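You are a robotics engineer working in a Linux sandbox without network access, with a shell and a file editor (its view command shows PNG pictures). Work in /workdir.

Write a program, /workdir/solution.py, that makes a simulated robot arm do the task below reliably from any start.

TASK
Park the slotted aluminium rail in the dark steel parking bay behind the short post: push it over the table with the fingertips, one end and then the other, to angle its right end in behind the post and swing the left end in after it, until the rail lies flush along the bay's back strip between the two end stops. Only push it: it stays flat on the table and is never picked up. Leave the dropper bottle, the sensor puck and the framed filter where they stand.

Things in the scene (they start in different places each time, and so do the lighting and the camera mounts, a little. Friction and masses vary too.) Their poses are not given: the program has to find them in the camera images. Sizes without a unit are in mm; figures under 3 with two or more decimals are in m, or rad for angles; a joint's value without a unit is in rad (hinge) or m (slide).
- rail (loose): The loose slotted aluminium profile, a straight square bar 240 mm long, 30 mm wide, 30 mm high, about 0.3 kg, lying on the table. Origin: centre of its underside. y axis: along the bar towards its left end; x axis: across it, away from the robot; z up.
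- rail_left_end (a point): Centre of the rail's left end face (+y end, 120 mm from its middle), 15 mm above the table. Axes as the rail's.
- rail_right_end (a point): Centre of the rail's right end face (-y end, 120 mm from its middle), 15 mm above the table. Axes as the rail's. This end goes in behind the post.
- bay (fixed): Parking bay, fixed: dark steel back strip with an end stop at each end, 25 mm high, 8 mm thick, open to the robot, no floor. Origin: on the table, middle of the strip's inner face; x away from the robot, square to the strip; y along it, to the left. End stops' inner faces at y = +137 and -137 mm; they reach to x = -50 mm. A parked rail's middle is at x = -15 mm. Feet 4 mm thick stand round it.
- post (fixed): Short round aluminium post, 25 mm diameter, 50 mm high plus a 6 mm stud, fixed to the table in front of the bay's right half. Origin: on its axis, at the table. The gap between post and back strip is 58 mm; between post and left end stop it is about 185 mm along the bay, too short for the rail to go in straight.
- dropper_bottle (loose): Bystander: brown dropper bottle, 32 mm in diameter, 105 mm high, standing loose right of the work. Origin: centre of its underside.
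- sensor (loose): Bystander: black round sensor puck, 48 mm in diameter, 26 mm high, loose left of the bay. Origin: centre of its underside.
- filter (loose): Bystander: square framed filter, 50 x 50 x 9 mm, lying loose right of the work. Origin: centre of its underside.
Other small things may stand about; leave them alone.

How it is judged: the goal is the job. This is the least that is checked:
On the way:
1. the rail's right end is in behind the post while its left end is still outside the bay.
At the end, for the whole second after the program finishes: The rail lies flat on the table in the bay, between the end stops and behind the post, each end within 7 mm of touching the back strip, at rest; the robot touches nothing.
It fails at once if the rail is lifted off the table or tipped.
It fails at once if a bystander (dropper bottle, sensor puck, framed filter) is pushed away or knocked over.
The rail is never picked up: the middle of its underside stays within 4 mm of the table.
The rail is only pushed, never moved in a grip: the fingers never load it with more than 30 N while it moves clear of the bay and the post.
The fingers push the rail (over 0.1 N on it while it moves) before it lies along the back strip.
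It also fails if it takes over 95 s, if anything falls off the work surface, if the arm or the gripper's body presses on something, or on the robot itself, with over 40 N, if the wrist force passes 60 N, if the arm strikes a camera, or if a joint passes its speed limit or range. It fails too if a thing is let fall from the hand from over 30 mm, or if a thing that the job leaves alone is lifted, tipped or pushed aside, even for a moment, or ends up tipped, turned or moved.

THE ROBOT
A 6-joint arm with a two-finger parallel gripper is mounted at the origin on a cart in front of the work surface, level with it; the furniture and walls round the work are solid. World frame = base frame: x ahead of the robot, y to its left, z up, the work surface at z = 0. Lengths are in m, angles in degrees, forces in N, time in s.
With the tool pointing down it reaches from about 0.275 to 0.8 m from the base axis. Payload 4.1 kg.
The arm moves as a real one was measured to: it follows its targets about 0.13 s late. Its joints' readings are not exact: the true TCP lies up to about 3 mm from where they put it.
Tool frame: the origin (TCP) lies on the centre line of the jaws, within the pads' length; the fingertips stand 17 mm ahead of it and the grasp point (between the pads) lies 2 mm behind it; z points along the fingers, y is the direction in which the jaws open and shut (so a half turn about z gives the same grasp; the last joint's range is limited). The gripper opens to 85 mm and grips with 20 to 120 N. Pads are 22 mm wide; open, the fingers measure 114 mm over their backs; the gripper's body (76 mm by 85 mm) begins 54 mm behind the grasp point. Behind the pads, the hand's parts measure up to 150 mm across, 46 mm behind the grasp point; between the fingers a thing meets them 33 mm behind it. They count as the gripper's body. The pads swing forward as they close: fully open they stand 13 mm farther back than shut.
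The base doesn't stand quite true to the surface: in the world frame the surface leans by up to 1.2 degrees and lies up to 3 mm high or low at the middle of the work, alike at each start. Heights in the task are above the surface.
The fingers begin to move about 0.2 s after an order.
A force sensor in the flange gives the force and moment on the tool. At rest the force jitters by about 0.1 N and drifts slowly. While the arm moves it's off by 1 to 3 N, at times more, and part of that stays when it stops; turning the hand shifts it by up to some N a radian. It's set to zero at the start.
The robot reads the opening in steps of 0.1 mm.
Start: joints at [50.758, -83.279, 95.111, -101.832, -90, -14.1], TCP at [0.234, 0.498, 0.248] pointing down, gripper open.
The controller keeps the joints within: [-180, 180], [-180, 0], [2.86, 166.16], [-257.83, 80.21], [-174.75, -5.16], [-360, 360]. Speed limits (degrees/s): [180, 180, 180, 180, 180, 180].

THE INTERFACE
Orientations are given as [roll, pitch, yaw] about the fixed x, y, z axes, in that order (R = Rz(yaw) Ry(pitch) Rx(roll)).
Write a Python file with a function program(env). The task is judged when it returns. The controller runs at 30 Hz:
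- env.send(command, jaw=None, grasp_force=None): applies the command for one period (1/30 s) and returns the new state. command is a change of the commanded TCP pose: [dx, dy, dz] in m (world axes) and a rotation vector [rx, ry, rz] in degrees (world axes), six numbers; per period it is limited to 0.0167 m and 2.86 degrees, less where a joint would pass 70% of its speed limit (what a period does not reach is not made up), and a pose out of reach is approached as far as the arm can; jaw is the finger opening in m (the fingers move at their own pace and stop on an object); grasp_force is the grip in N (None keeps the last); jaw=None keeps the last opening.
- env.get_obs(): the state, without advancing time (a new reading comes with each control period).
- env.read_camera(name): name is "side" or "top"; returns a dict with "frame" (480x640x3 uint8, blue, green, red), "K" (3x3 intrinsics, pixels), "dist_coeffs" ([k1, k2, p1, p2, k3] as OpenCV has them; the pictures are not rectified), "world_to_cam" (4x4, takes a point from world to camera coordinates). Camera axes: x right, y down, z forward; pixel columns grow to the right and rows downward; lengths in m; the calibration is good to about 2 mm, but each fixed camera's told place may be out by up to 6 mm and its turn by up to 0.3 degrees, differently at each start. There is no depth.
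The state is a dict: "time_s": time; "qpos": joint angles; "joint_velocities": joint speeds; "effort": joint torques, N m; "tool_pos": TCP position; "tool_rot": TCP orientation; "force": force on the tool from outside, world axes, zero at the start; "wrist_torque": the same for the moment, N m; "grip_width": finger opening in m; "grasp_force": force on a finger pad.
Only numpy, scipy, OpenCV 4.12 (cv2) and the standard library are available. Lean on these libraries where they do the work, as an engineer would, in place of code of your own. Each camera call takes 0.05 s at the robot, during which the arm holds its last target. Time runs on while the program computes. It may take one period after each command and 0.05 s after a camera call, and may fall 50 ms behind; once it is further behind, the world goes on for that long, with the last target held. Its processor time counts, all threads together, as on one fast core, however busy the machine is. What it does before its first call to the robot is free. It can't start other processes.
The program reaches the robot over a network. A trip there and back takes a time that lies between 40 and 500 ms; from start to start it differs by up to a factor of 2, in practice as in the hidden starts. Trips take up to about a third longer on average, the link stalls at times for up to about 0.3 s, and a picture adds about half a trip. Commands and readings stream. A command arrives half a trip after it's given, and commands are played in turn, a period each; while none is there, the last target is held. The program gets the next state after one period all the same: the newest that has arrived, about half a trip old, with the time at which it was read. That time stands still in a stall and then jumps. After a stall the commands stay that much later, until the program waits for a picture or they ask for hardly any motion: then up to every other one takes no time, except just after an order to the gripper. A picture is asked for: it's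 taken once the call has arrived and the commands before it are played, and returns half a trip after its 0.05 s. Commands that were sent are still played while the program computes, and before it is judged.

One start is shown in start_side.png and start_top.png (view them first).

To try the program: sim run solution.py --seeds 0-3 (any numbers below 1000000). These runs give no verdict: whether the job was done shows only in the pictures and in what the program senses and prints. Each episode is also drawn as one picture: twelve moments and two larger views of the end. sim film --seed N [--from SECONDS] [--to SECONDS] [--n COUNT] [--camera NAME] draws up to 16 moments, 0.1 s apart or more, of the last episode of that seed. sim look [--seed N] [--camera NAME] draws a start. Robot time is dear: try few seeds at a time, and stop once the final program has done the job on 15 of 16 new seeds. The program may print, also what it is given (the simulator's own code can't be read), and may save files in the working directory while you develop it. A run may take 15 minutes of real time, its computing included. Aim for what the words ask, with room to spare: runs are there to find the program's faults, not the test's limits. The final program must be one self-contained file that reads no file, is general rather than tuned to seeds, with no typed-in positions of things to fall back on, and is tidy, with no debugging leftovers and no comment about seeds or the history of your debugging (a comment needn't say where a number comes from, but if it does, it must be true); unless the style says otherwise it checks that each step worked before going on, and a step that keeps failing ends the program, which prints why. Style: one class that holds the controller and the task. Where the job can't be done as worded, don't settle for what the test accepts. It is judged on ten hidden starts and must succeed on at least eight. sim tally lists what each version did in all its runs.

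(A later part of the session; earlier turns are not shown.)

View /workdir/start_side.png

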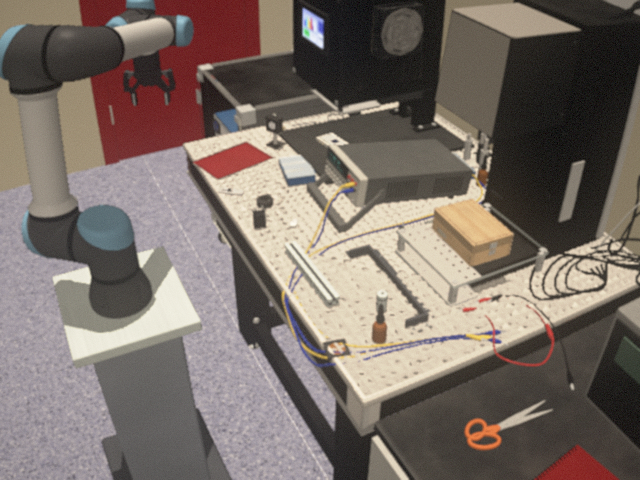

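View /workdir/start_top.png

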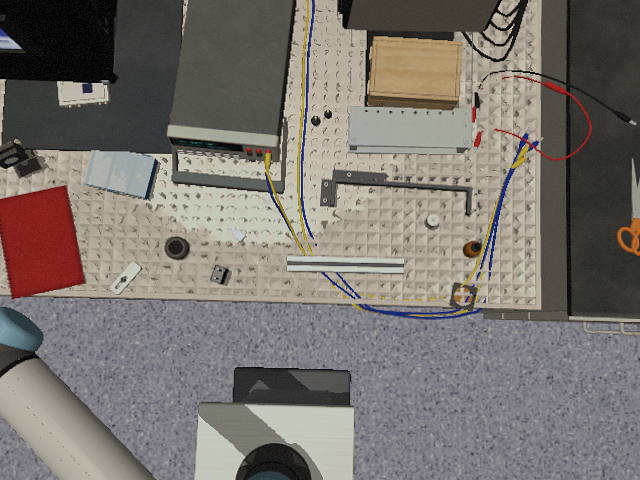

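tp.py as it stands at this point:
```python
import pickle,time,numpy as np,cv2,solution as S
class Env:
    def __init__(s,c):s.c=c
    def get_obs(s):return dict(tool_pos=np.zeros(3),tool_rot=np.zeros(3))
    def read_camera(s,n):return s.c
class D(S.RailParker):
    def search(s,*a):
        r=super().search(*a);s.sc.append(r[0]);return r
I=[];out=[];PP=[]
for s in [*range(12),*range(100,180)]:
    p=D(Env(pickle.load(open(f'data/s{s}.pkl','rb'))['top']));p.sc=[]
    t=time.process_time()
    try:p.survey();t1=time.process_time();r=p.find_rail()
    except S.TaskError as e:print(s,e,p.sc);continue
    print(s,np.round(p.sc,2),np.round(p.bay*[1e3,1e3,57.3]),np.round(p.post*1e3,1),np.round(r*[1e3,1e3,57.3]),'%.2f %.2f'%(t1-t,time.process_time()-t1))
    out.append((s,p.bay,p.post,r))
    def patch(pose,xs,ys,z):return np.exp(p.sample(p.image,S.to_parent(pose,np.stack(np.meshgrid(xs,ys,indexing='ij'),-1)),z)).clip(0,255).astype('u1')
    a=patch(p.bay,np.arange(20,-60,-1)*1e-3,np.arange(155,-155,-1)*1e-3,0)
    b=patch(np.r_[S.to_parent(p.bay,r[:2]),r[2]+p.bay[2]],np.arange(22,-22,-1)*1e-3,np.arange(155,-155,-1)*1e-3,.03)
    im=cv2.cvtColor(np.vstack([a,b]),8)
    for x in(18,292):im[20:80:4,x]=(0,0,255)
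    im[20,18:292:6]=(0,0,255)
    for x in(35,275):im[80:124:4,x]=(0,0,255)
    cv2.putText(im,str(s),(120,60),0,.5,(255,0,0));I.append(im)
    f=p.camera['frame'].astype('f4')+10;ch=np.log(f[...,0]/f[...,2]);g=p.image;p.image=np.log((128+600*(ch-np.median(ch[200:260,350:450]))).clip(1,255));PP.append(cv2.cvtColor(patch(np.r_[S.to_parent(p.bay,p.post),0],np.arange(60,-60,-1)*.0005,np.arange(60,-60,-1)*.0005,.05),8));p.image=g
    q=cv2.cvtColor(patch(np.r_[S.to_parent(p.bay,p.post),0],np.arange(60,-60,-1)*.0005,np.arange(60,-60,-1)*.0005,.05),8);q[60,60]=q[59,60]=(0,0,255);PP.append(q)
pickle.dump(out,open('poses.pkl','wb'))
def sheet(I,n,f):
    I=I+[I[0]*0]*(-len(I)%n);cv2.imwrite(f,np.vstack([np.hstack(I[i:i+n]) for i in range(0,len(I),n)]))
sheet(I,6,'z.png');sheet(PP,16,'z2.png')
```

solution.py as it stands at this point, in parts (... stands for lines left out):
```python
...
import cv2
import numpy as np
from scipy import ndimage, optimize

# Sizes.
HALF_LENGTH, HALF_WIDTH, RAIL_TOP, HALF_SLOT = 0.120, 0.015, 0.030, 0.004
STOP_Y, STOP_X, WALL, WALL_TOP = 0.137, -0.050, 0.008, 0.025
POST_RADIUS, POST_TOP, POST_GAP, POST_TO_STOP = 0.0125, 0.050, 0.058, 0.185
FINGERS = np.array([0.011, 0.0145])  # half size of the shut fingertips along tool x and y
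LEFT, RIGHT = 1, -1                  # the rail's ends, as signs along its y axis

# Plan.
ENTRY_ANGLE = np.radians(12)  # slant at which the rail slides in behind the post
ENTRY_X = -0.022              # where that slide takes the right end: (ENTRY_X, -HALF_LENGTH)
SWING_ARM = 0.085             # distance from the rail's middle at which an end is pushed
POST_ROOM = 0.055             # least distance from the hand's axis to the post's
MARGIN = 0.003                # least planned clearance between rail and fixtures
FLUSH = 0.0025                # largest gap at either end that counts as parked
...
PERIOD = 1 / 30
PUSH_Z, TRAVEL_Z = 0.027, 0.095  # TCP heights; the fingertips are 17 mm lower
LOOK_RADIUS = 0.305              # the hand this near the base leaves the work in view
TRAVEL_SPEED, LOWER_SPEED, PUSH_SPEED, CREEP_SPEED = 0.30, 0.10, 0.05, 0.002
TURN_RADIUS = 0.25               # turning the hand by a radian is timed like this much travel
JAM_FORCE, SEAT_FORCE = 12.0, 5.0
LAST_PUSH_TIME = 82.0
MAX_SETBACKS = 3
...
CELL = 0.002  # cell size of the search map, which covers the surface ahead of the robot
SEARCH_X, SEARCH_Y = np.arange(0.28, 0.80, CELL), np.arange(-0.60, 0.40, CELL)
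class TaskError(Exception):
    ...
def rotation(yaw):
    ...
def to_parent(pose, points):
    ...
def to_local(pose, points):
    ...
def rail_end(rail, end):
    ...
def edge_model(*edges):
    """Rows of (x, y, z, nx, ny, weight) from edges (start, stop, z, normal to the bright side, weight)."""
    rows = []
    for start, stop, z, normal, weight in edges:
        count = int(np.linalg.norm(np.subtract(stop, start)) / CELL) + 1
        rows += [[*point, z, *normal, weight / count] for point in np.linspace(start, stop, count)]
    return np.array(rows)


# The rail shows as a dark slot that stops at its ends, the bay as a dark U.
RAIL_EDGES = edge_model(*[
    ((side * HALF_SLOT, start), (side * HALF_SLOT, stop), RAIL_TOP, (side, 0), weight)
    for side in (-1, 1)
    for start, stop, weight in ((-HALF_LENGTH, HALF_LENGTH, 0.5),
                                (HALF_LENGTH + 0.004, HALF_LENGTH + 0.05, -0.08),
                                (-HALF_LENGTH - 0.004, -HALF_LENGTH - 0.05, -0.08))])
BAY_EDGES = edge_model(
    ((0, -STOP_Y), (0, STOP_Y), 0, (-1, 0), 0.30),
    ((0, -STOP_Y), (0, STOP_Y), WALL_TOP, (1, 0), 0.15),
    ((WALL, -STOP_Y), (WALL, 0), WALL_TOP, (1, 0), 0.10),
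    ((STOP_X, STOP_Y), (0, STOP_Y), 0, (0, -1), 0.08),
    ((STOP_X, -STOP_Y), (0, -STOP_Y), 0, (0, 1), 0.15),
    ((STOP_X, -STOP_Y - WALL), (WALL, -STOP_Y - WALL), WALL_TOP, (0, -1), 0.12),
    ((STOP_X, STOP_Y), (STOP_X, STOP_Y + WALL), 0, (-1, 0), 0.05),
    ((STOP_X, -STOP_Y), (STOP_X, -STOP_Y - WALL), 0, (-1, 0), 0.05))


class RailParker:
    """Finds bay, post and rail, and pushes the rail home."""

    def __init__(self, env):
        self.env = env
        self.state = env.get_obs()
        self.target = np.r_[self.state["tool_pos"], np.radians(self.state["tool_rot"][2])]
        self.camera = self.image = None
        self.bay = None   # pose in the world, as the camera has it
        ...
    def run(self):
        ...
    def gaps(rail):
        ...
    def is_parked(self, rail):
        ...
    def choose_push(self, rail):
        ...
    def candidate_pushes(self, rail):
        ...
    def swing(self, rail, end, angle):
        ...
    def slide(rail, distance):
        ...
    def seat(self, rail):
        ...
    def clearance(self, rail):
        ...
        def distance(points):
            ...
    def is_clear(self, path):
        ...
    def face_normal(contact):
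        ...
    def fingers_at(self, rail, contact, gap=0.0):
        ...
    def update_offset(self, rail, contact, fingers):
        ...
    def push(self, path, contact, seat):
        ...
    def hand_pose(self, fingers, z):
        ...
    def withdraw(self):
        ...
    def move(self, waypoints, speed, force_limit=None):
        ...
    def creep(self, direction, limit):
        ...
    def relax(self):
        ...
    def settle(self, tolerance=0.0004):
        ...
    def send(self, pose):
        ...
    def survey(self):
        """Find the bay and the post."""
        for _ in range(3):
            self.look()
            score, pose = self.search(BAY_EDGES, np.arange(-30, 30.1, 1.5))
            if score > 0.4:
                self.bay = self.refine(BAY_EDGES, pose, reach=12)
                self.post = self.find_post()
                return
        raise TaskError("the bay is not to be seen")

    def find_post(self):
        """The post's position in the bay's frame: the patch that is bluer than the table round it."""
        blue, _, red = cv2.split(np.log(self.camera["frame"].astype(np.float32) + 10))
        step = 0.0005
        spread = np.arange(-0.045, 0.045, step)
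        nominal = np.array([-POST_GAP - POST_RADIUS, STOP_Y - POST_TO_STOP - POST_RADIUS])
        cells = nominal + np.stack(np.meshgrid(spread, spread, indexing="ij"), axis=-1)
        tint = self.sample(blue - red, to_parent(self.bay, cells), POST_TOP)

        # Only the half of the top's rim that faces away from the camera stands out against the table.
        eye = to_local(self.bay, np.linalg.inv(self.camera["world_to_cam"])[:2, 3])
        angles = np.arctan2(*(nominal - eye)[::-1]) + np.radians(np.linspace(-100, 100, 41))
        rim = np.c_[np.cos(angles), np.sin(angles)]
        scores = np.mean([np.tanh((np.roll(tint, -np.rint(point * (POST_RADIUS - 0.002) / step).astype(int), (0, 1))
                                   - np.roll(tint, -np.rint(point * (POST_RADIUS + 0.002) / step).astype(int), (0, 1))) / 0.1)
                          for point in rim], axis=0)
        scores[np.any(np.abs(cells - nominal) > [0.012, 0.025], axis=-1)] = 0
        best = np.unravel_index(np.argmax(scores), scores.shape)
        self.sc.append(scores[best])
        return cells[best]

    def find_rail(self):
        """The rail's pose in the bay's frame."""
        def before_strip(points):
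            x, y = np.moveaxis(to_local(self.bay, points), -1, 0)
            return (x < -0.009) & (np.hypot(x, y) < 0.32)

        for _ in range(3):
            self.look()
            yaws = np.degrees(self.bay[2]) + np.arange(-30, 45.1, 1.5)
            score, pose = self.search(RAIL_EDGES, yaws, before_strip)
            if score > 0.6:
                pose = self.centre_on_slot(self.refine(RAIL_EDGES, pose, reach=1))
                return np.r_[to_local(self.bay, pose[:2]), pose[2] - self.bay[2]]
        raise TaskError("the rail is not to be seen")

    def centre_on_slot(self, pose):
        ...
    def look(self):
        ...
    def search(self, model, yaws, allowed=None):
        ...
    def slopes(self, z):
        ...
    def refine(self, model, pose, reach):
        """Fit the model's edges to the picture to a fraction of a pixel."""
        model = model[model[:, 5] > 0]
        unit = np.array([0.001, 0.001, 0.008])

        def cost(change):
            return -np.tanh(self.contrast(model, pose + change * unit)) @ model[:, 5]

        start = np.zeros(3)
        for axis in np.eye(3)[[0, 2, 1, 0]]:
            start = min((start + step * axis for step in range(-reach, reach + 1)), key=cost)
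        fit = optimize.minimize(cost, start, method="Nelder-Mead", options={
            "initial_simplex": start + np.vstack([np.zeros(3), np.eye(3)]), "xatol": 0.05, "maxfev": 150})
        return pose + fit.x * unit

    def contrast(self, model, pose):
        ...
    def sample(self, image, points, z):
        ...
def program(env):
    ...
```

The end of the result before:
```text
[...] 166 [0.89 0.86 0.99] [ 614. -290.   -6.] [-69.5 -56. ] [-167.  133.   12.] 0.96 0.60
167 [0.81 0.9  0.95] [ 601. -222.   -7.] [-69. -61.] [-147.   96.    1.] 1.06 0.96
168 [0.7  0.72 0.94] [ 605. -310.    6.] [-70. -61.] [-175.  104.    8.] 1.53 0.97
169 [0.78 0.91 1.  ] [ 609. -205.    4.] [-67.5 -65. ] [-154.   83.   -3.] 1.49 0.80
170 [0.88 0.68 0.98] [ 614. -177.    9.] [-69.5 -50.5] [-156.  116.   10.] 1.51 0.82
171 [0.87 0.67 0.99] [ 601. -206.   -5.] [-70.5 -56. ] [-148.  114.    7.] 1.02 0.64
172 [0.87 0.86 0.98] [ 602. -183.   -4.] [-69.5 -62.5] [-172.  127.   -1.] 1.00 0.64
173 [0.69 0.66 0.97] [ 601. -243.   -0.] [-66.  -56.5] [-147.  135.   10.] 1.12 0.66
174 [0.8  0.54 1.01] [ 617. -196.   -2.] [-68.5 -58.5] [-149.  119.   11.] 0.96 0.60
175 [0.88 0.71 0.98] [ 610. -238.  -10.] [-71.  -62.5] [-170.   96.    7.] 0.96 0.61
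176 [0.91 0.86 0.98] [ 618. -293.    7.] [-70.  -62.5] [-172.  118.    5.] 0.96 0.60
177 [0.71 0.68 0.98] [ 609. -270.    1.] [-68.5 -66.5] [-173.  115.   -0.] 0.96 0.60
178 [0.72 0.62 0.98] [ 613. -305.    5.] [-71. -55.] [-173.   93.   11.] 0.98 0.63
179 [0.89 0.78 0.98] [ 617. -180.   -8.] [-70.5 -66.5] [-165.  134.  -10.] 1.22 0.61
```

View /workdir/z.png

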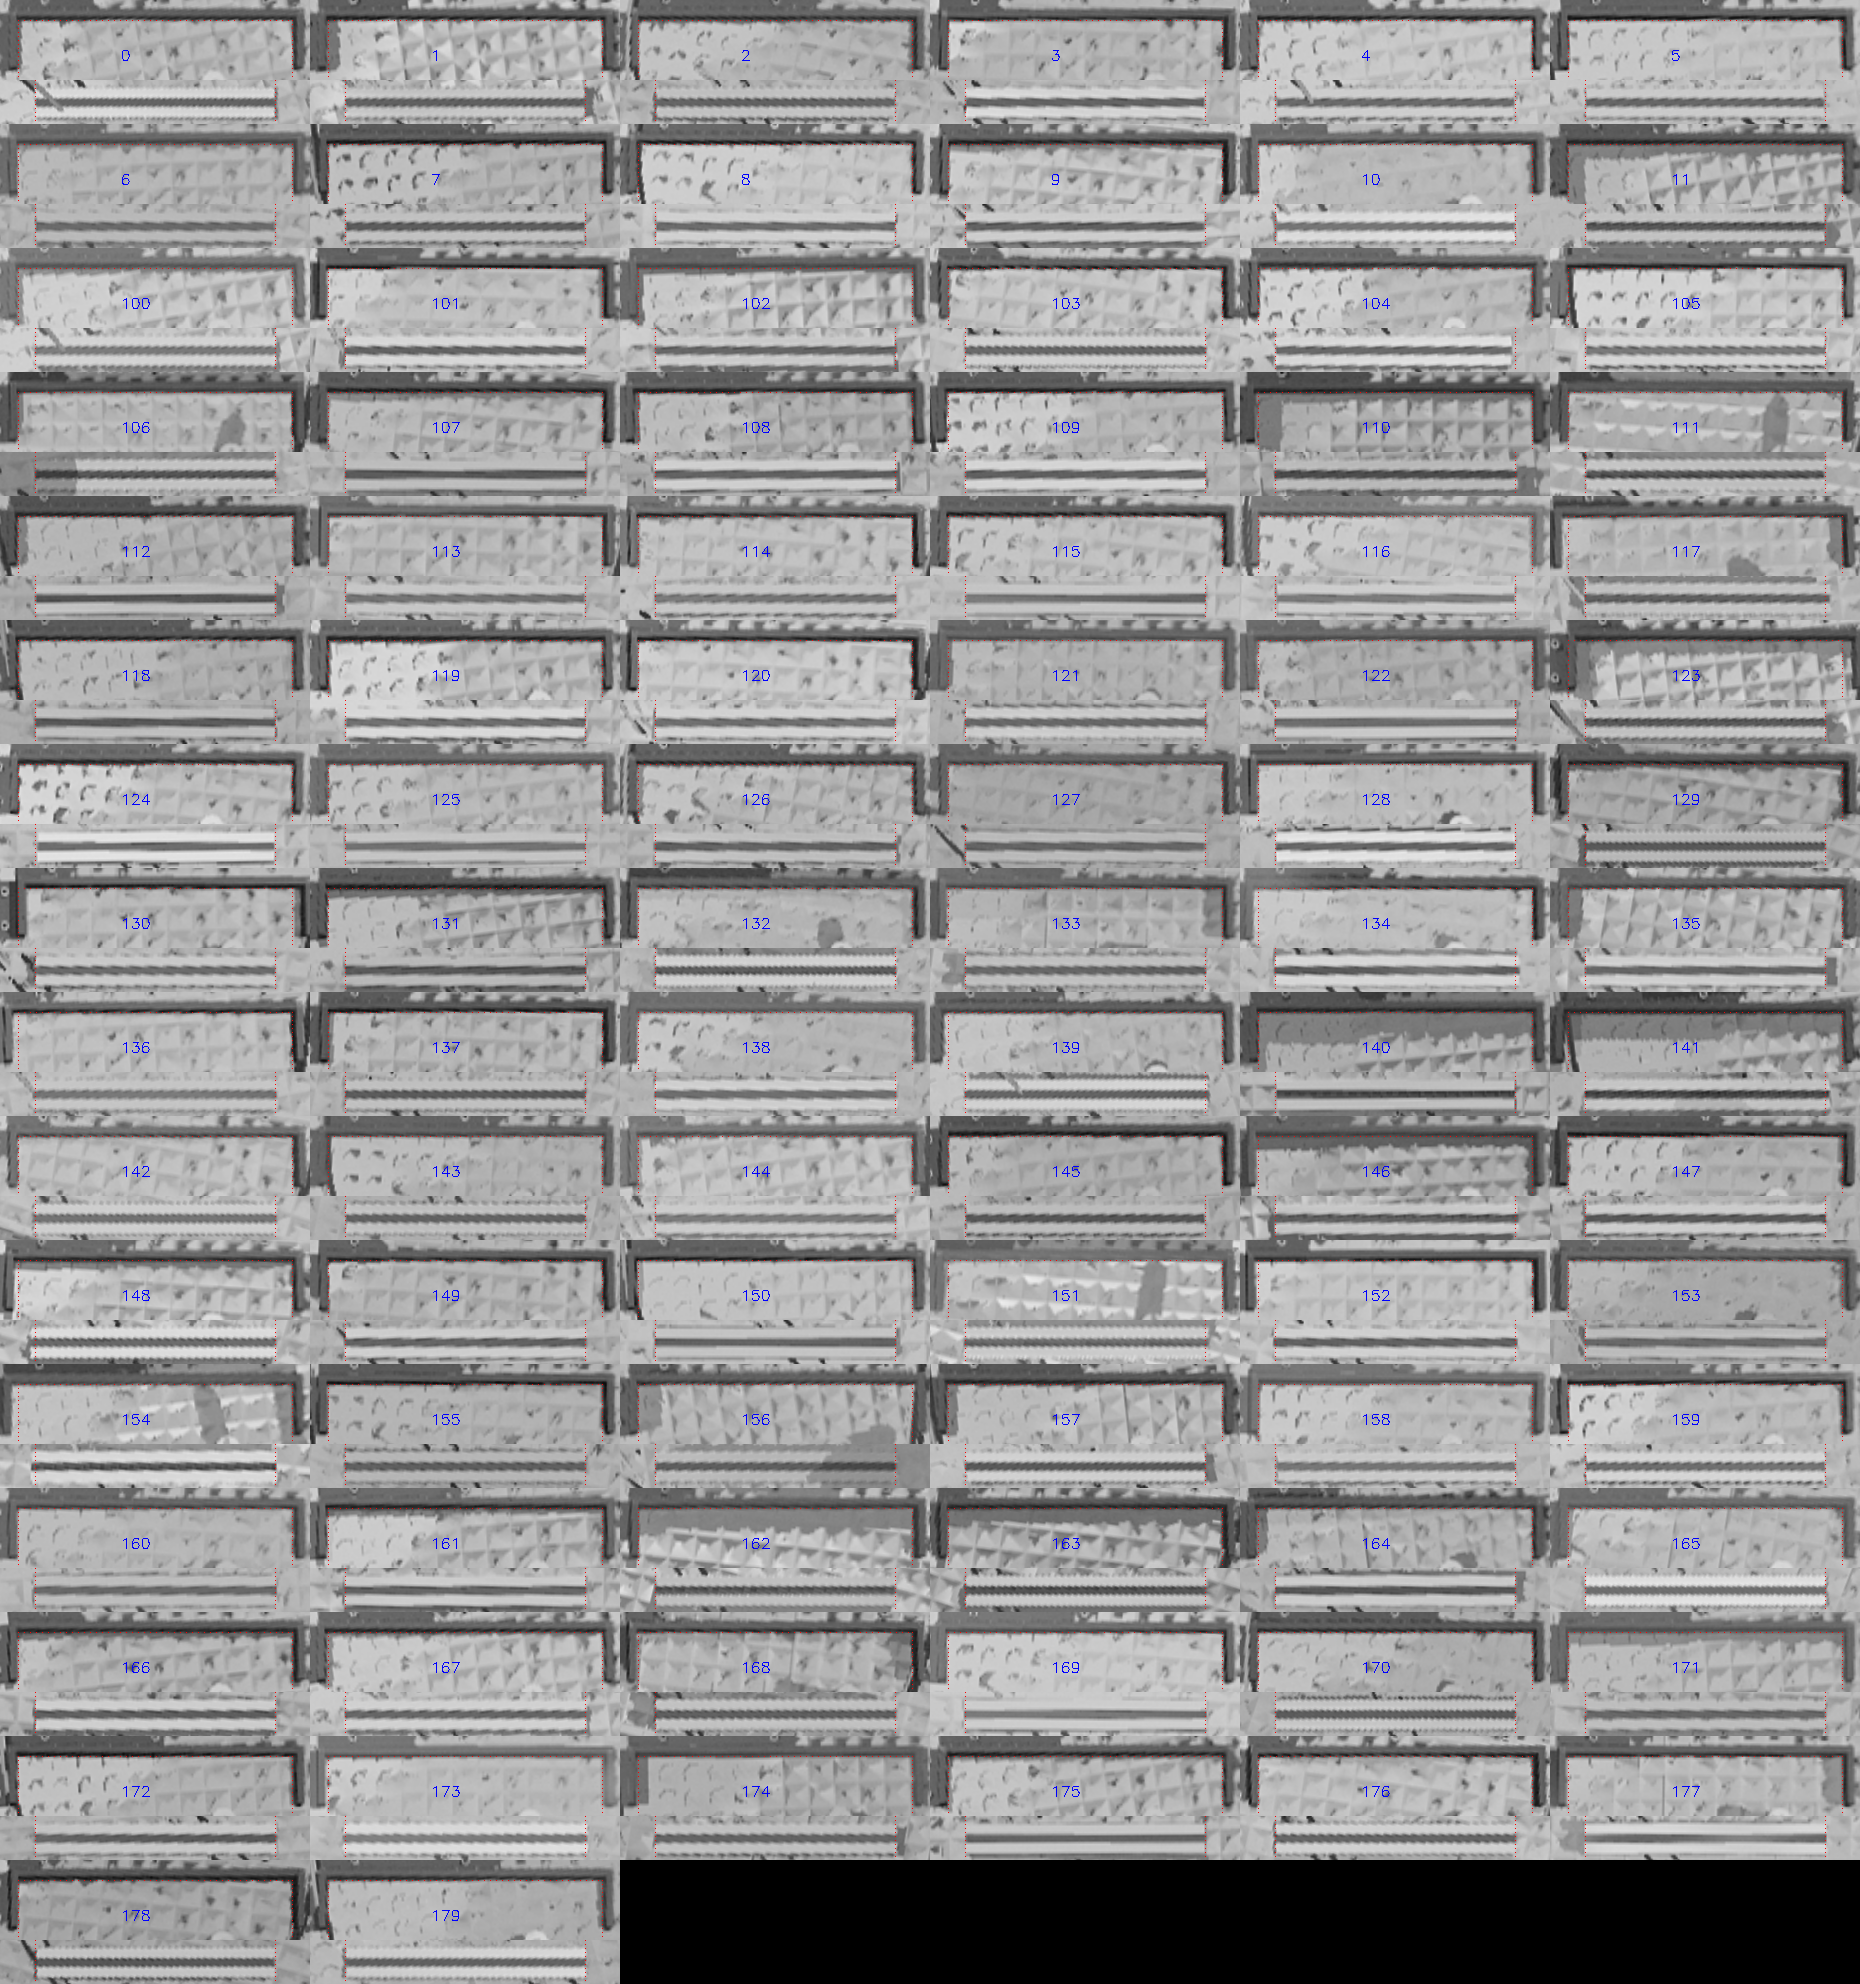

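```bash
cd /workdir; cat > dbg.py <<'E'
exec(open('tp.py').read().split('I=[]')[0])
np.set_printoptions(linewidth=200,suppress=True,precision=2)
M=S.BAY_EDGES
_,idx=np.unique(M[:,2:],axis=0,return_inverse=True)
print(_)
for s in (123,130,9):
    p=D(Env(pickle.load(open(f'data/s{s}.pkl','rb'))['top']));p.sc=[];p.look()
    sc,c=p.search(M,np.arange(-30,30.1,1.5));b=p.refine(M,c,12);print(s,c*[1e3,1e3,57.3],b*[1e3,1e3,57.3])
    for d in range(-12,9,2):
        v=np.tanh(p.contrast(M,np.r_[S.to_parent(b,[0,d*1e-3]),b[2]]));print(d,round(v@M[:,5],3),np.array([v[idx==i].mean() for i in range(idx.max()+1)]))
E
python3 dbg.py
```

```text
[[ 0.   -1.    0.    0.  ]
 [ 0.   -1.    0.    0.01]
 [ 0.    0.   -1.    0.  ]
 [ 0.    0.    1.    0.01]
 [ 0.03  0.   -1.    0.  ]
 [ 0.03  1.    0.    0.  ]
 [ 0.03  1.    0.    0.  ]]
123 [ 612. -296.   -6.] [ 612.69 -296.23   -6.56]
-12 0.349 [ 0.69  0.22 -0.   -0.08  0.2   0.5   0.33]
-10 0.422 [ 0.69  0.35  0.11  0.54 -0.15  0.5   0.32]
-8 0.402 [ 0.69  0.42  0.33  0.36 -0.3   0.51  0.32]
-6 0.35 [ 0.69  0.46  0.04 -0.05 -0.06  0.51  0.32]
-4 0.347 [ 0.68  0.43 -0.06  0.01 -0.04  0.5   0.32]
-2 0.369 [ 0.68  0.36 -0.01  0.13  0.03  0.5   0.32]
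0 0.407 [0.67 0.29 0.13 0.16 0.28 0.5  0.32]
2 0.354 [ 0.67  0.25 -0.02  0.03  0.15  0.5   0.33]
4 0.273 [ 0.66  0.22 -0.   -0.02 -0.44  0.5   0.33]
6 0.281 [ 0.66  0.2   0.06 -0.04 -0.35  0.49  0.33]
8 0.31 [ 0.65  0.18 -0.08 -0.06  0.04  0.49  0.33]
130 [ 608.  -294.    -1.5] [ 607.52 -293.77   -2.11]
-12 0.329 [ 0.85  0.18  0.05 -0.62 -0.01  0.73  0.37]
-10 0.489 [ 0.86  0.32  0.23  0.28 -0.06  0.73  0.37]
-8 0.571 [ 0.86  0.44  0.42  0.78 -0.23  0.73  0.37]
-6 0.476 [ 0.86  0.53  0.21  0.19 -0.24  0.74  0.37]
-4 0.49 [0.85 0.55 0.01 0.13 0.1  0.73 0.37]
-2 0.52 [0.85 0.51 0.01 0.37 0.1  0.73 0.37]
0 0.564 [0.84 0.45 0.63 0.11 0.45 0.72 0.37]
2 0.505 [ 0.84  0.36  0.04 -0.01  0.59  0.72  0.37]
4 0.384 [ 0.83  0.3  -0.25 -0.03 -0.12  0.71  0.37]
6 0.329 [ 0.82  0.2   0.05 -0.03 -0.67  0.71  0.37]
8 0.345 [ 0.81  0.13 -0.37 -0.01 -0.19  0.7   0.37]
9 [ 618. -268.    6.] [ 618.98 -268.33    5.53]
-12 0.248 [ 0.68  0.03 -0.   -0.42 -0.05  0.56  0.28]
-10 0.324 [ 0.68  0.05 -0.    0.02 -0.02  0.57  0.28]
-8 0.304 [ 0.69  0.15  0.   -0.2  -0.02  0.57  0.28]
-6 0.231 [ 0.7   0.28 -0.01 -0.74 -0.07  0.58  0.29]
-4 0.28 [ 0.7   0.42  0.03 -0.55 -0.09  0.58  0.29]
-2 0.524 [0.71 0.57 0.41 0.67 0.04 0.59 0.29]
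0 0.602 [0.71 0.62 0.44 0.88 0.35 0.59 0.29]
2 0.485 [0.71 0.56 0.01 0.28 0.47 0.59 0.29]
4 0.38 [ 0.7   0.48 -0.    0.04 -0.01  0.58  0.29]
6 0.419 [0.7  0.37 0.51 0.05 0.07 0.58 0.29]
8 0.413 [ 0.69  0.27 -0.19  0.03  0.63  0.58  0.28]
```

```bash
cd /workdir; python3 - <<'E'
s=open('solution.py').read()
a=s.index('BAY_EDGES = ');b=s.index('class RailParker')
s=s[:a]+'''BAY_EDGES = edge_model(
    ((0, -STOP_Y), (0, STOP_Y), FOOT_TOP, (-1, 0), 0.26),                              # back strip
    ((0, -STOP_Y), (0, STOP_Y), WALL_TOP, (1, 0), 0.13),
    ((WALL, -STOP_Y), (WALL, 0), WALL_TOP, (1, 0), 0.10),
    ((STOP_X, STOP_Y), (0, STOP_Y), FOOT_TOP, (0, -1), 0.08),                          # left stop
    ((STOP_X, STOP_Y), (STOP_X, FOOT_Y), FOOT_TOP, (-1, 0), 0.05),
    ((STOP_X, FOOT_Y), (0, FOOT_Y), FOOT_TOP, (0, 1), 0.08),
    ((STOP_X, -STOP_Y), (0, -STOP_Y), FOOT_TOP, (0, 1), 0.13),                         # right stop
    ((STOP_X, -STOP_Y), (0, -STOP_Y), WALL_TOP, (0, -1), 0.06),
    ((STOP_X, -STOP_Y - WALL), (WALL, -STOP_Y - WALL), WALL_TOP, (0, -1), 0.07),
    ((STOP_X, -STOP_Y), (STOP_X, -STOP_Y - WALL), FOOT_TOP, (-1, 0), 0.04))


'''+s[b:]
s=s.replace("POST_RADIUS, POST_TOP, POST_GAP,","FOOT_Y, FOOT_TOP = 0.165, 0.004\nPOST_RADIUS, POST_TOP, POST_GAP,")
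a=s.index('    def find_post');b=s.index('    def find_rail')
s=s[:a]+'''    def find_post(self):
        """The post's position in the bay's frame: its top is a disc bluer than the table."""
        blue, _, red = cv2.split(np.log(self.camera["frame"].astype(np.float32) + 10))
        nominal = np.array([-POST_GAP - POST_RADIUS, STOP_Y - POST_TO_STOP - POST_RADIUS])
        spots = nominal + np.mgrid[-6:7, -22:23].reshape(2, -1).T * 0.001

        # The rim's far half lies against the table, its near half against the post's own side.
        eye = to_local(self.bay, np.linalg.inv(self.camera["world_to_cam"])[:2, 3])
        angles = np.arctan2(*(nominal - eye)[::-1]) + np.radians(np.linspace(-100, 100, 25))
        rim = np.c_[np.cos(angles), np.sin(angles)]
        inside, outside = (
            self.sample(blue - red, to_parent(self.bay, spots[:, None] + radius * rim), POST_TOP)
            for radius in (POST_RADIUS - 0.002, POST_RADIUS + 0.002))
        scores = np.tanh((inside - outside) / 0.1).mean(axis=1)
        if scores.max() < 0.2:
            raise TaskError("the post is not to be seen in front of the bay")
        return np.array([nominal[0], spots[np.argmax(scores), 1]])

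'''+s[b:]
s=s.replace('''        for axis in np.eye(3)[[0, 2, 1, 0]]:
            start = min((start + step * axis for step in range(-reach, reach + 1)), key=cost)
''','''        for axis in np.eye(3)[[0, 2, 1]]:
            start = min((start + step * axis for step in range(-reach, reach + 1)), key=cost)
''').replace('if score > 0.4:','if score > 0.35:')
open('solution.py','w').write(s)
E
python3 tp.py | awk '{print $1,$2,$3}' | tr '\n' ' '
cat > tplan.py <<'E'
import numpy as np,solution as S,collections
rng=np.random.default_rng(0)
class Env:
    def get_obs(s):return dict(tool_pos=np.zeros(3),tool_rot=np.zeros(3))
C=collections.Counter();mins=[]
for k in range(400):
    p=S.RailParker(Env());p.post=np.array([-.0705,rng.uniform(-.07,-.05)])
    r=np.array([rng.uniform(-.18,-.145),rng.uniform(.075,.137),np.radians(rng.uniform(-12,13))]);r0=r.copy();seq='';mc=1;sl=0
    for i in range(14):
        try:n,path,c=p.choose_push(r)
        except S.TaskError: seq+='!';print(np.round(r0*[1e3,1e3,57.3]),np.round(r*[1e3,1e3,57.3],1),p.post,seq);break
        seq+={'seat':'#','slide':'s'}.get(n) or (n[10].upper() if c[0]<0 else n[10])
        if n=='seat':break
        r=path[-1].copy()
        if n=='slide':
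            r[:2]=S.to_parent(r,[0,rng.normal()*(.0012 if sl else .005)]);sl=1
            pv=S.rail_end(r,1);r[2]+=np.radians(rng.normal()*.4);r[:2]=S.to_parent(np.r_[pv,r[2]],[0,-.12])
        else:
            e=np.sign(c[1]);pv=S.rail_end(r,-e)+rng.normal(size=2)*.0012;r[2]+=rng.normal()*(.001 if i else .005)/.205;r[:2]=S.to_parent(np.r_[pv,r[2]],[0,e*.12])
        mc=min(mc,p.clearance(r))
    C[seq]+=1;mins.append(mc)
print(C.most_common(),np.percentile(mins,[0,1,5,50])*1e3)
E
python3 tplan.py
```

View /workdir/z.png

```text
0 [0.85 0.95] 1 [0.78 1.01] 2 [0.87 0.99] 3 [0.87 0.98] 4 [0.87 0.98] 5 [0.89 0.96] 6 [0.8 0.98] 7 [0.84 1.01] 8 [0.76 1.01] 9 [0.88 0.99] 10 [0.89 1. 11 [0.82 0.98] 100 [0.72 0.97] 101 [0.82 0.97] 102 [0.76 0.97] 103 [0.68 0.97] 104 [0.8 0.98] 105 [0.71 0.96] 106 [0.68 0.97] 107 [0.84 1.01] 108 [0.8 0.96] 109 [0.77 0.99] 110 [0.72 0.98] 111 [0.77 0.96] 112 [0.7 0.97] 113 [0.83 0.94] 114 [0.68 0.98] 115 [0.85 0.95] 116 [0.81 0.96] 117 [0.56 1.01] 118 [0.83 0.99] 119 [0.78 0.96] 120 [0.68 0.95] 121 [0.78 0.99] 122 [0.75 0.95] 123 [0.69 1.01] 124 [0.86 1.02] 125 [0.73 0.95] 126 [0.65 0.97] 127 [0.7 0.99] 128 [0.9 0.99] 129 [0.76 1.01] 130 [0.75 1.02] 131 [0.77 1.01] 132 [0.83 0.99] 133 [0.86 0.96] 134 [0.58 0.98] 135 [0.64 0.95] 136 [0.58 0.95] 137 [0.79 0.95] 138 [0.69 0.97] 139 [0.65 0.99] 140 [0.93 1.01] 141 [0.45 1.01] 142 [0.61 0.99] 143 [0.72 0.99] 144 [0.71 0.96] 145 [0.92 0.98] 146 [0.66 0.94] 147 [0.85 1.02] 148 [0.48 0.95] 149 [0.74 1. 150 [0.75 1.01] 151 [0.51 0.96] 152 [0.65 1.01] 153 [0.77 1. 154 [0.62 1.03] 155 [0.74 0.96] 156 [0.79 0.97] 157 [0.77 0.99] 158 [0.91 0.95] 159 [0.93 0.98] 160 [0.74 0.96] 161 [0.73 0.99] 162 [0.78 1.06] 163 [0.68 0.99] 164 [0.75 0.99] 165 [0.8 0.98] 166 [0.86 0.99] 167 [0.71 0.95] 168 [0.67 0.94] 169 [0.6 1. 170 [0.86 0.98] 171 [0.79 0.99] 172 [0.78 0.98] 173 [0.59 0.97] 174 [0.64 1.01] 175 [0.8 0.98] 176 [0.82 0.98] 177 [0.72 0.98] 178 [0.74 0.98] 179 [0.83 0.98] [-166.   89.   -3.] [-79.3  30.3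  24.7] [-0.0705    -0.0675641] Rs!
[-148.   82.    2.] [-81.9  45.8  24.5] [-0.0705     -0.05871057] Rs!
[-178.   88.    4.] [-87.5  32.9  29.7] [-0.0705     -0.06475278] Rs!
[-153.  127.   -3.] [-48.9  38.9   9.4] [-0.0705     -0.06158682] RsLr!
[-158.  106.   -9.] [-71.1  35.4  20.5] [-0.0705     -0.06374238] Rs!
[-155.  123.   -0.] [-49.   38.1   9.1] [-0.0705     -0.06220555] RsL!
[-179.  108.   -4.] [-84.5  47.7  26.3] [-0.0705     -0.05607741] Rs!
[('RsLsL#', 170), ('RLsL#', 62), ('RRsLsL#', 57), ('RrsLsL#', 40), ('RsrLsL#', 12), ('RRsrLsL#', 7), ('RrsrLsL#', 5), ('Rs!', 5), ('RssL#', 4), ('RsLRLsL#', 4), ('RrLsL#', 3), ('RsLrsL#', 3), ('RRsRLsL#', 2), ('RsrsLsL#', 2), ('RLssL#', 2), ('RRsLRsLL#', 1), ('RRssLsL#', 1), ('RsLlsL#', 1), ('RrsLrrsL#', 1), ('RsLRsL#', 1), ('RLRsL#', 1), ('RsrrLsL#', 1), ('RRLRsL#', 1), ('RssrL#', 1), ('RRssLL#', 1), ('RssLL#', 1), ('RsrRLsL#', 1), ('RssLsL#', 1), ('RRLsL#', 1), ('RsLrlsL#', 1), ('RsL#', 1), ('RrsRLsL#', 1), ('RsLr!', 1), ('RsLRrsL#', 1), ('RsL!', 1), ('RsRLsL#', 1), ('RsrsL#', 1)] [-3.22968718 -0.10694227  1.43308692  4.69680807]
```

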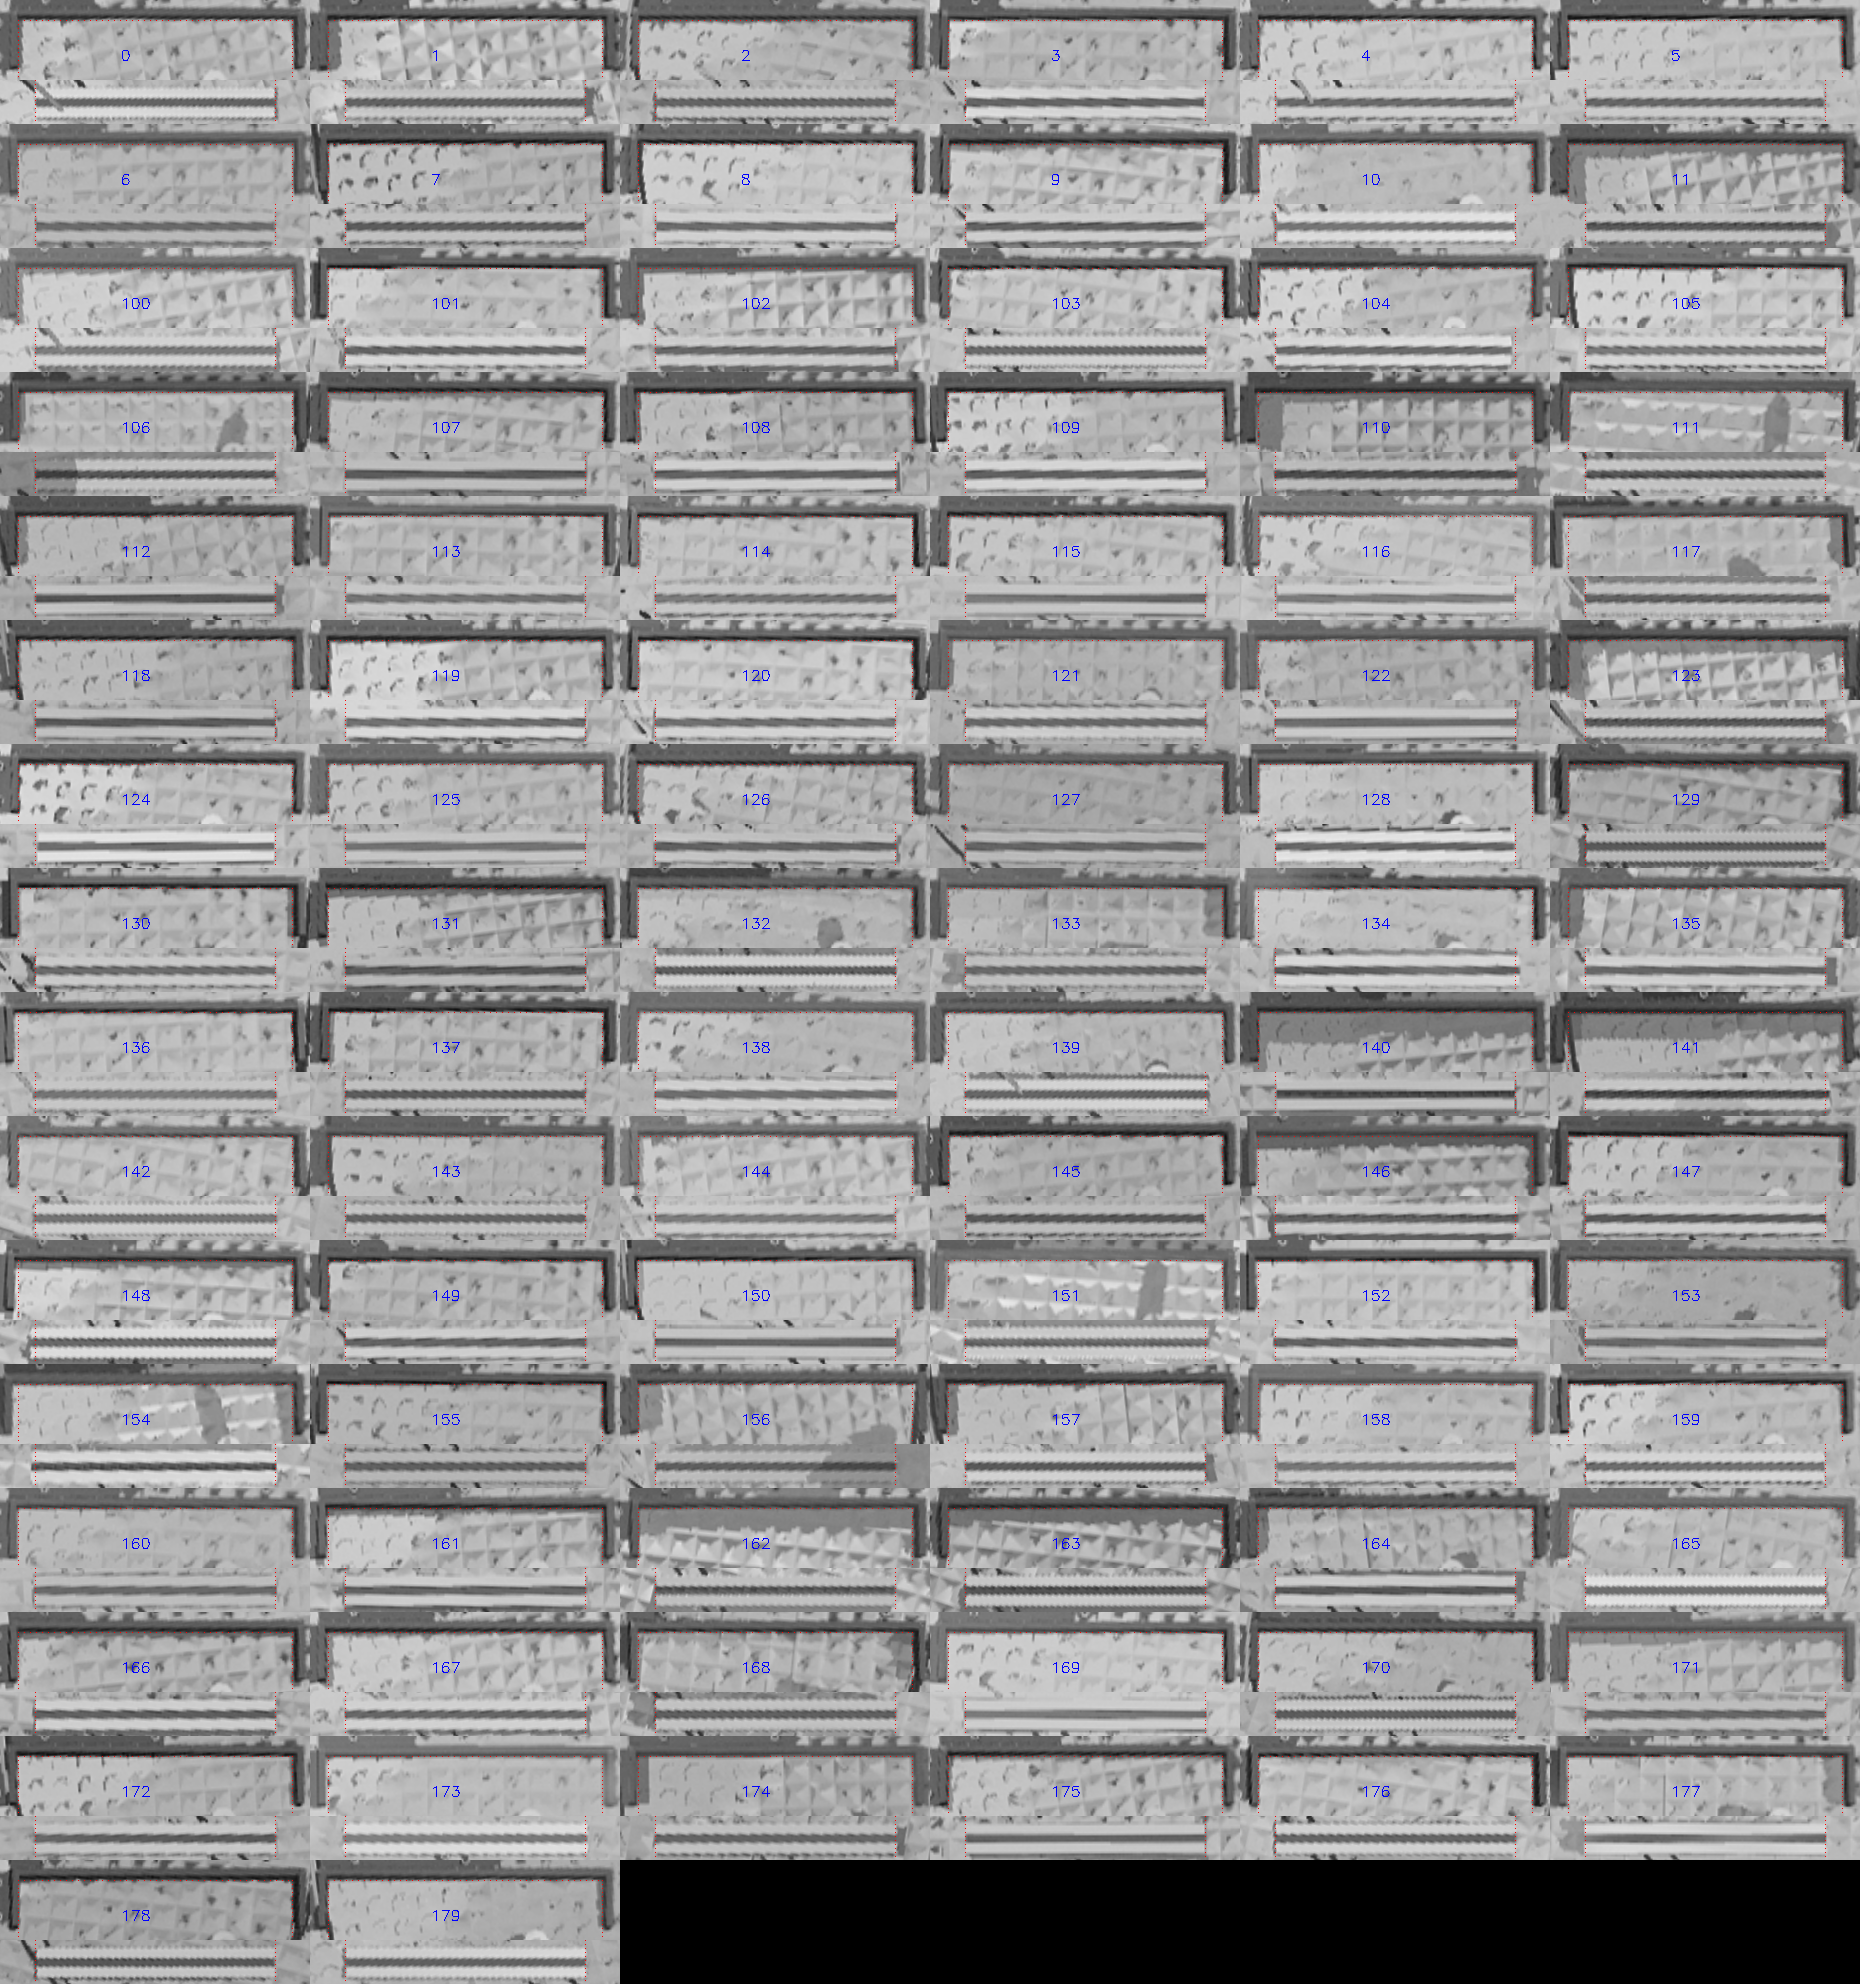

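```bash
cd /workdir; cat > devtail.py <<'E'

np.set_printoptions(suppress=True,precision=1,linewidth=200)
U=np.array([1e3,1e3,57.3])
class Dev(RailParker):
    pred=None;fl=[];n=0
    def push(s,path,contact,seat):
        s.pred=path[-1];s.fl=[];s.st=path[0]
        r=super().push(path,contact,seat);F=np.array(s.fl)
        print('   contact',contact*1e3,'Fmax %.1f'%np.linalg.norm(F-F[len(F)//3],axis=1).max(),'JAM' if r is None else '');return r
    def creep(s,d,l):
        a=s.target.copy();k=len(s.fl);super().creep(d,l)
        print('   creep %.1f'%(np.linalg.norm(s.target-a)*1e3),(s.fl[k-1][:2]-np.array(s.fl[k:])[::-4][::-1,:2])@d)
    def send(s,p):
        super().send(p);s.fl.append(s.state['force'])
    def update_offset(s,*a):
        super().update_offset(*a);print('   offset',s.offset*1e3)
    def find_rail(s):
        r=super().find_rail()
        if s.pred is None:print('bay',s.bay*U,'post',s.post*1e3,'rail',r*U)
        else:print('   err L',(rail_end(r,1)-rail_end(s.pred,1))*1e3,'R',(rail_end(r,-1)-rail_end(s.pred,-1))*1e3,'R at',rail_end(r,-1)*1e3,'clear %.1f'%(s.clearance(r)*1e3))
        cv2.imwrite('shots/%d_%d.png'%(s.bay[1]*-1e4,s.n),s.camera['frame']);s.n+=1
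        return r
RailParker=Dev
E
mkdir -p shots; cat solution.py devtail.py > dev.py; sim run dev.py --seeds 0-1
```

```text
seed 0: stopped at 42.80 s: the force at the wrist passed 60 N (42.8 s, 3.76 s of it while the program computed)
  peaks (forces smoothed over 0.04 s; joint_speed as a share of its limit): {'wrist_N': 64.49, 'joint_speed': 0.32}
  printed:
    bay [ 610.2 -272.8  -10.1] post [-70.5 -51.5] rail [-160.2  130.9  -10.3]
       contact [-15. -85.] Fmax 5.8 
       err L [-18.6  -8.2] R [6.8 2.3] R at [-53.2  24.5] clear 36.7
       offset [-1.4 -0.7]
    12.1 s, swing the right end: rail at x -105.2 mm, y 132.6 mm, 25.7 deg in the bay's frame
       contact [-15.  85.] Fmax 3.8 
       err L [5.2 0.6] R [-7.8 -1.8] R at [-61.1  22.7] clear 13.9
       offset [-4.4  3.6]
    18.5 s, swing the left end: rail at x -79.9 mm, y 141.2 mm, 9.0 deg in the bay's frame
       contact [-15. -85.] Fmax 4.1 
       err L [-1.3  0.3] R [-0.5  0.5] R at [-52.3  24.8] clear 9.6
       offset [-4.2  3.6]
    24.3 s, swing the right end: rail at x -76.2 mm, y 142.4 mm, 11.4 deg in the bay's frame
       contact [  0. 120.] Fmax 5.8 
       err L [-1.8  3.4] R [-5.5  2.7] R at [ -28.5 -117.3] clear 1.7
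       offset [-3.5  0.4]
    33.3 s, slide: rail at x -50.5 mm, y 0.6 mm, 10.6 deg in the bay's frame
       contact [-15.  85.] Fmax 4.5 
       err L [ 1.4 -0.8] R [-7.1 -0.7] R at [ -35.7 -118. ] clear 9.7
       offset [-3.5  0.4]
    39.8 s, swing the left end: rail at x -31.4 mm, y 1.9 mm, -2.0 deg in the bay's frame
seed 1: ran (48.61 s, 4.68 s of it while the program computed)
  peaks (forces smoothed over 0.04 s; joint_speed as a share of its limit): {'wrist_N': 11.28, 'joint_speed': 0.31}
  printed:
    bay [ 599.7 -169.     9.3] post [-70.5 -61.5] rail [-159.2   76.2    2. ]
       contact [-15. -85.] Fmax 4.8 
       err L [-14.2  -6.3] R [1.9 3.7] R at [-42.9  -9. ] clear 30.5
       offset [0. 0.]
    11.9 s, swing the right end: rail at x -110.2 mm, y 90.4 mm, 34.1 deg in the bay's frame
       contact [-15.  85.] Fmax 3.2 
       err L [ 2.  -1.4] R [-19.3  -4.4] R at [-62.3 -13.4] clear 11.7
       offset [ 2.5 -3.1]
    18.9 s, swing the left end: rail at x -73.8 mm, y 106.0 mm, 5.5 deg in the bay's frame
       contact [-15. -85.] Fmax 4.1 
       err L [-2.6 -0.6] R [-0.  -0.2] R at [-43.9 -11.1] clear 6.1
       offset [ 2.6 -3.1]
    24.6 s, swing the right end: rail at x -65.9 mm, y 106.9 mm, 10.6 deg in the bay's frame
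       contact [  0. 120.] Fmax 4.1 
       err L [-1.6  4.3] R [-4.2  3.8] R at [ -27.8 -116.2] clear 5.2
       offset [ 3.4 -6.9]
    31.8 s, slide: rail at x -48.5 mm, y 2.0 mm, 9.9 deg in the bay's frame
       contact [-15.  85.] Fmax 5.8 
       err L [ 1.7 -0.7] R [-7.2 -0.5] R at [ -34.9 -116.7] clear 10.1
       offset [ 3.3 -6.9]
    38.0 s, swing the left end: rail at x -30.5 mm, y 3.2 mm, -2.1 deg in the bay's frame
       creep 4.2 [-0.1 -0.2 -0.1 -0.3  0.1  0.1  0.2  0.6  1.   0.7  0.8 -0.   0.  -0.1 -0.8 -0.7 -0.2  3.5  6.7]
       contact [-15.   0.] Fmax 10.2 
       err L [0.4 0.1] R [-0.1  0.1] R at [ -15.1 -116.7] clear -0.4
       offset [ 3.7 -6.9]
    46.5 s, seat: rail at x -14.9 mm, y 3.3 mm, -0.1 deg in the bay's frame
    Parked: gaps to the back strip -0.4 and 0.1 mm.
seed 0 drawn, picture: /workdir/pics/film_15_0.png
seed 1 drawn, picture: /workdir/pics/film_15_1.png
2 run
```

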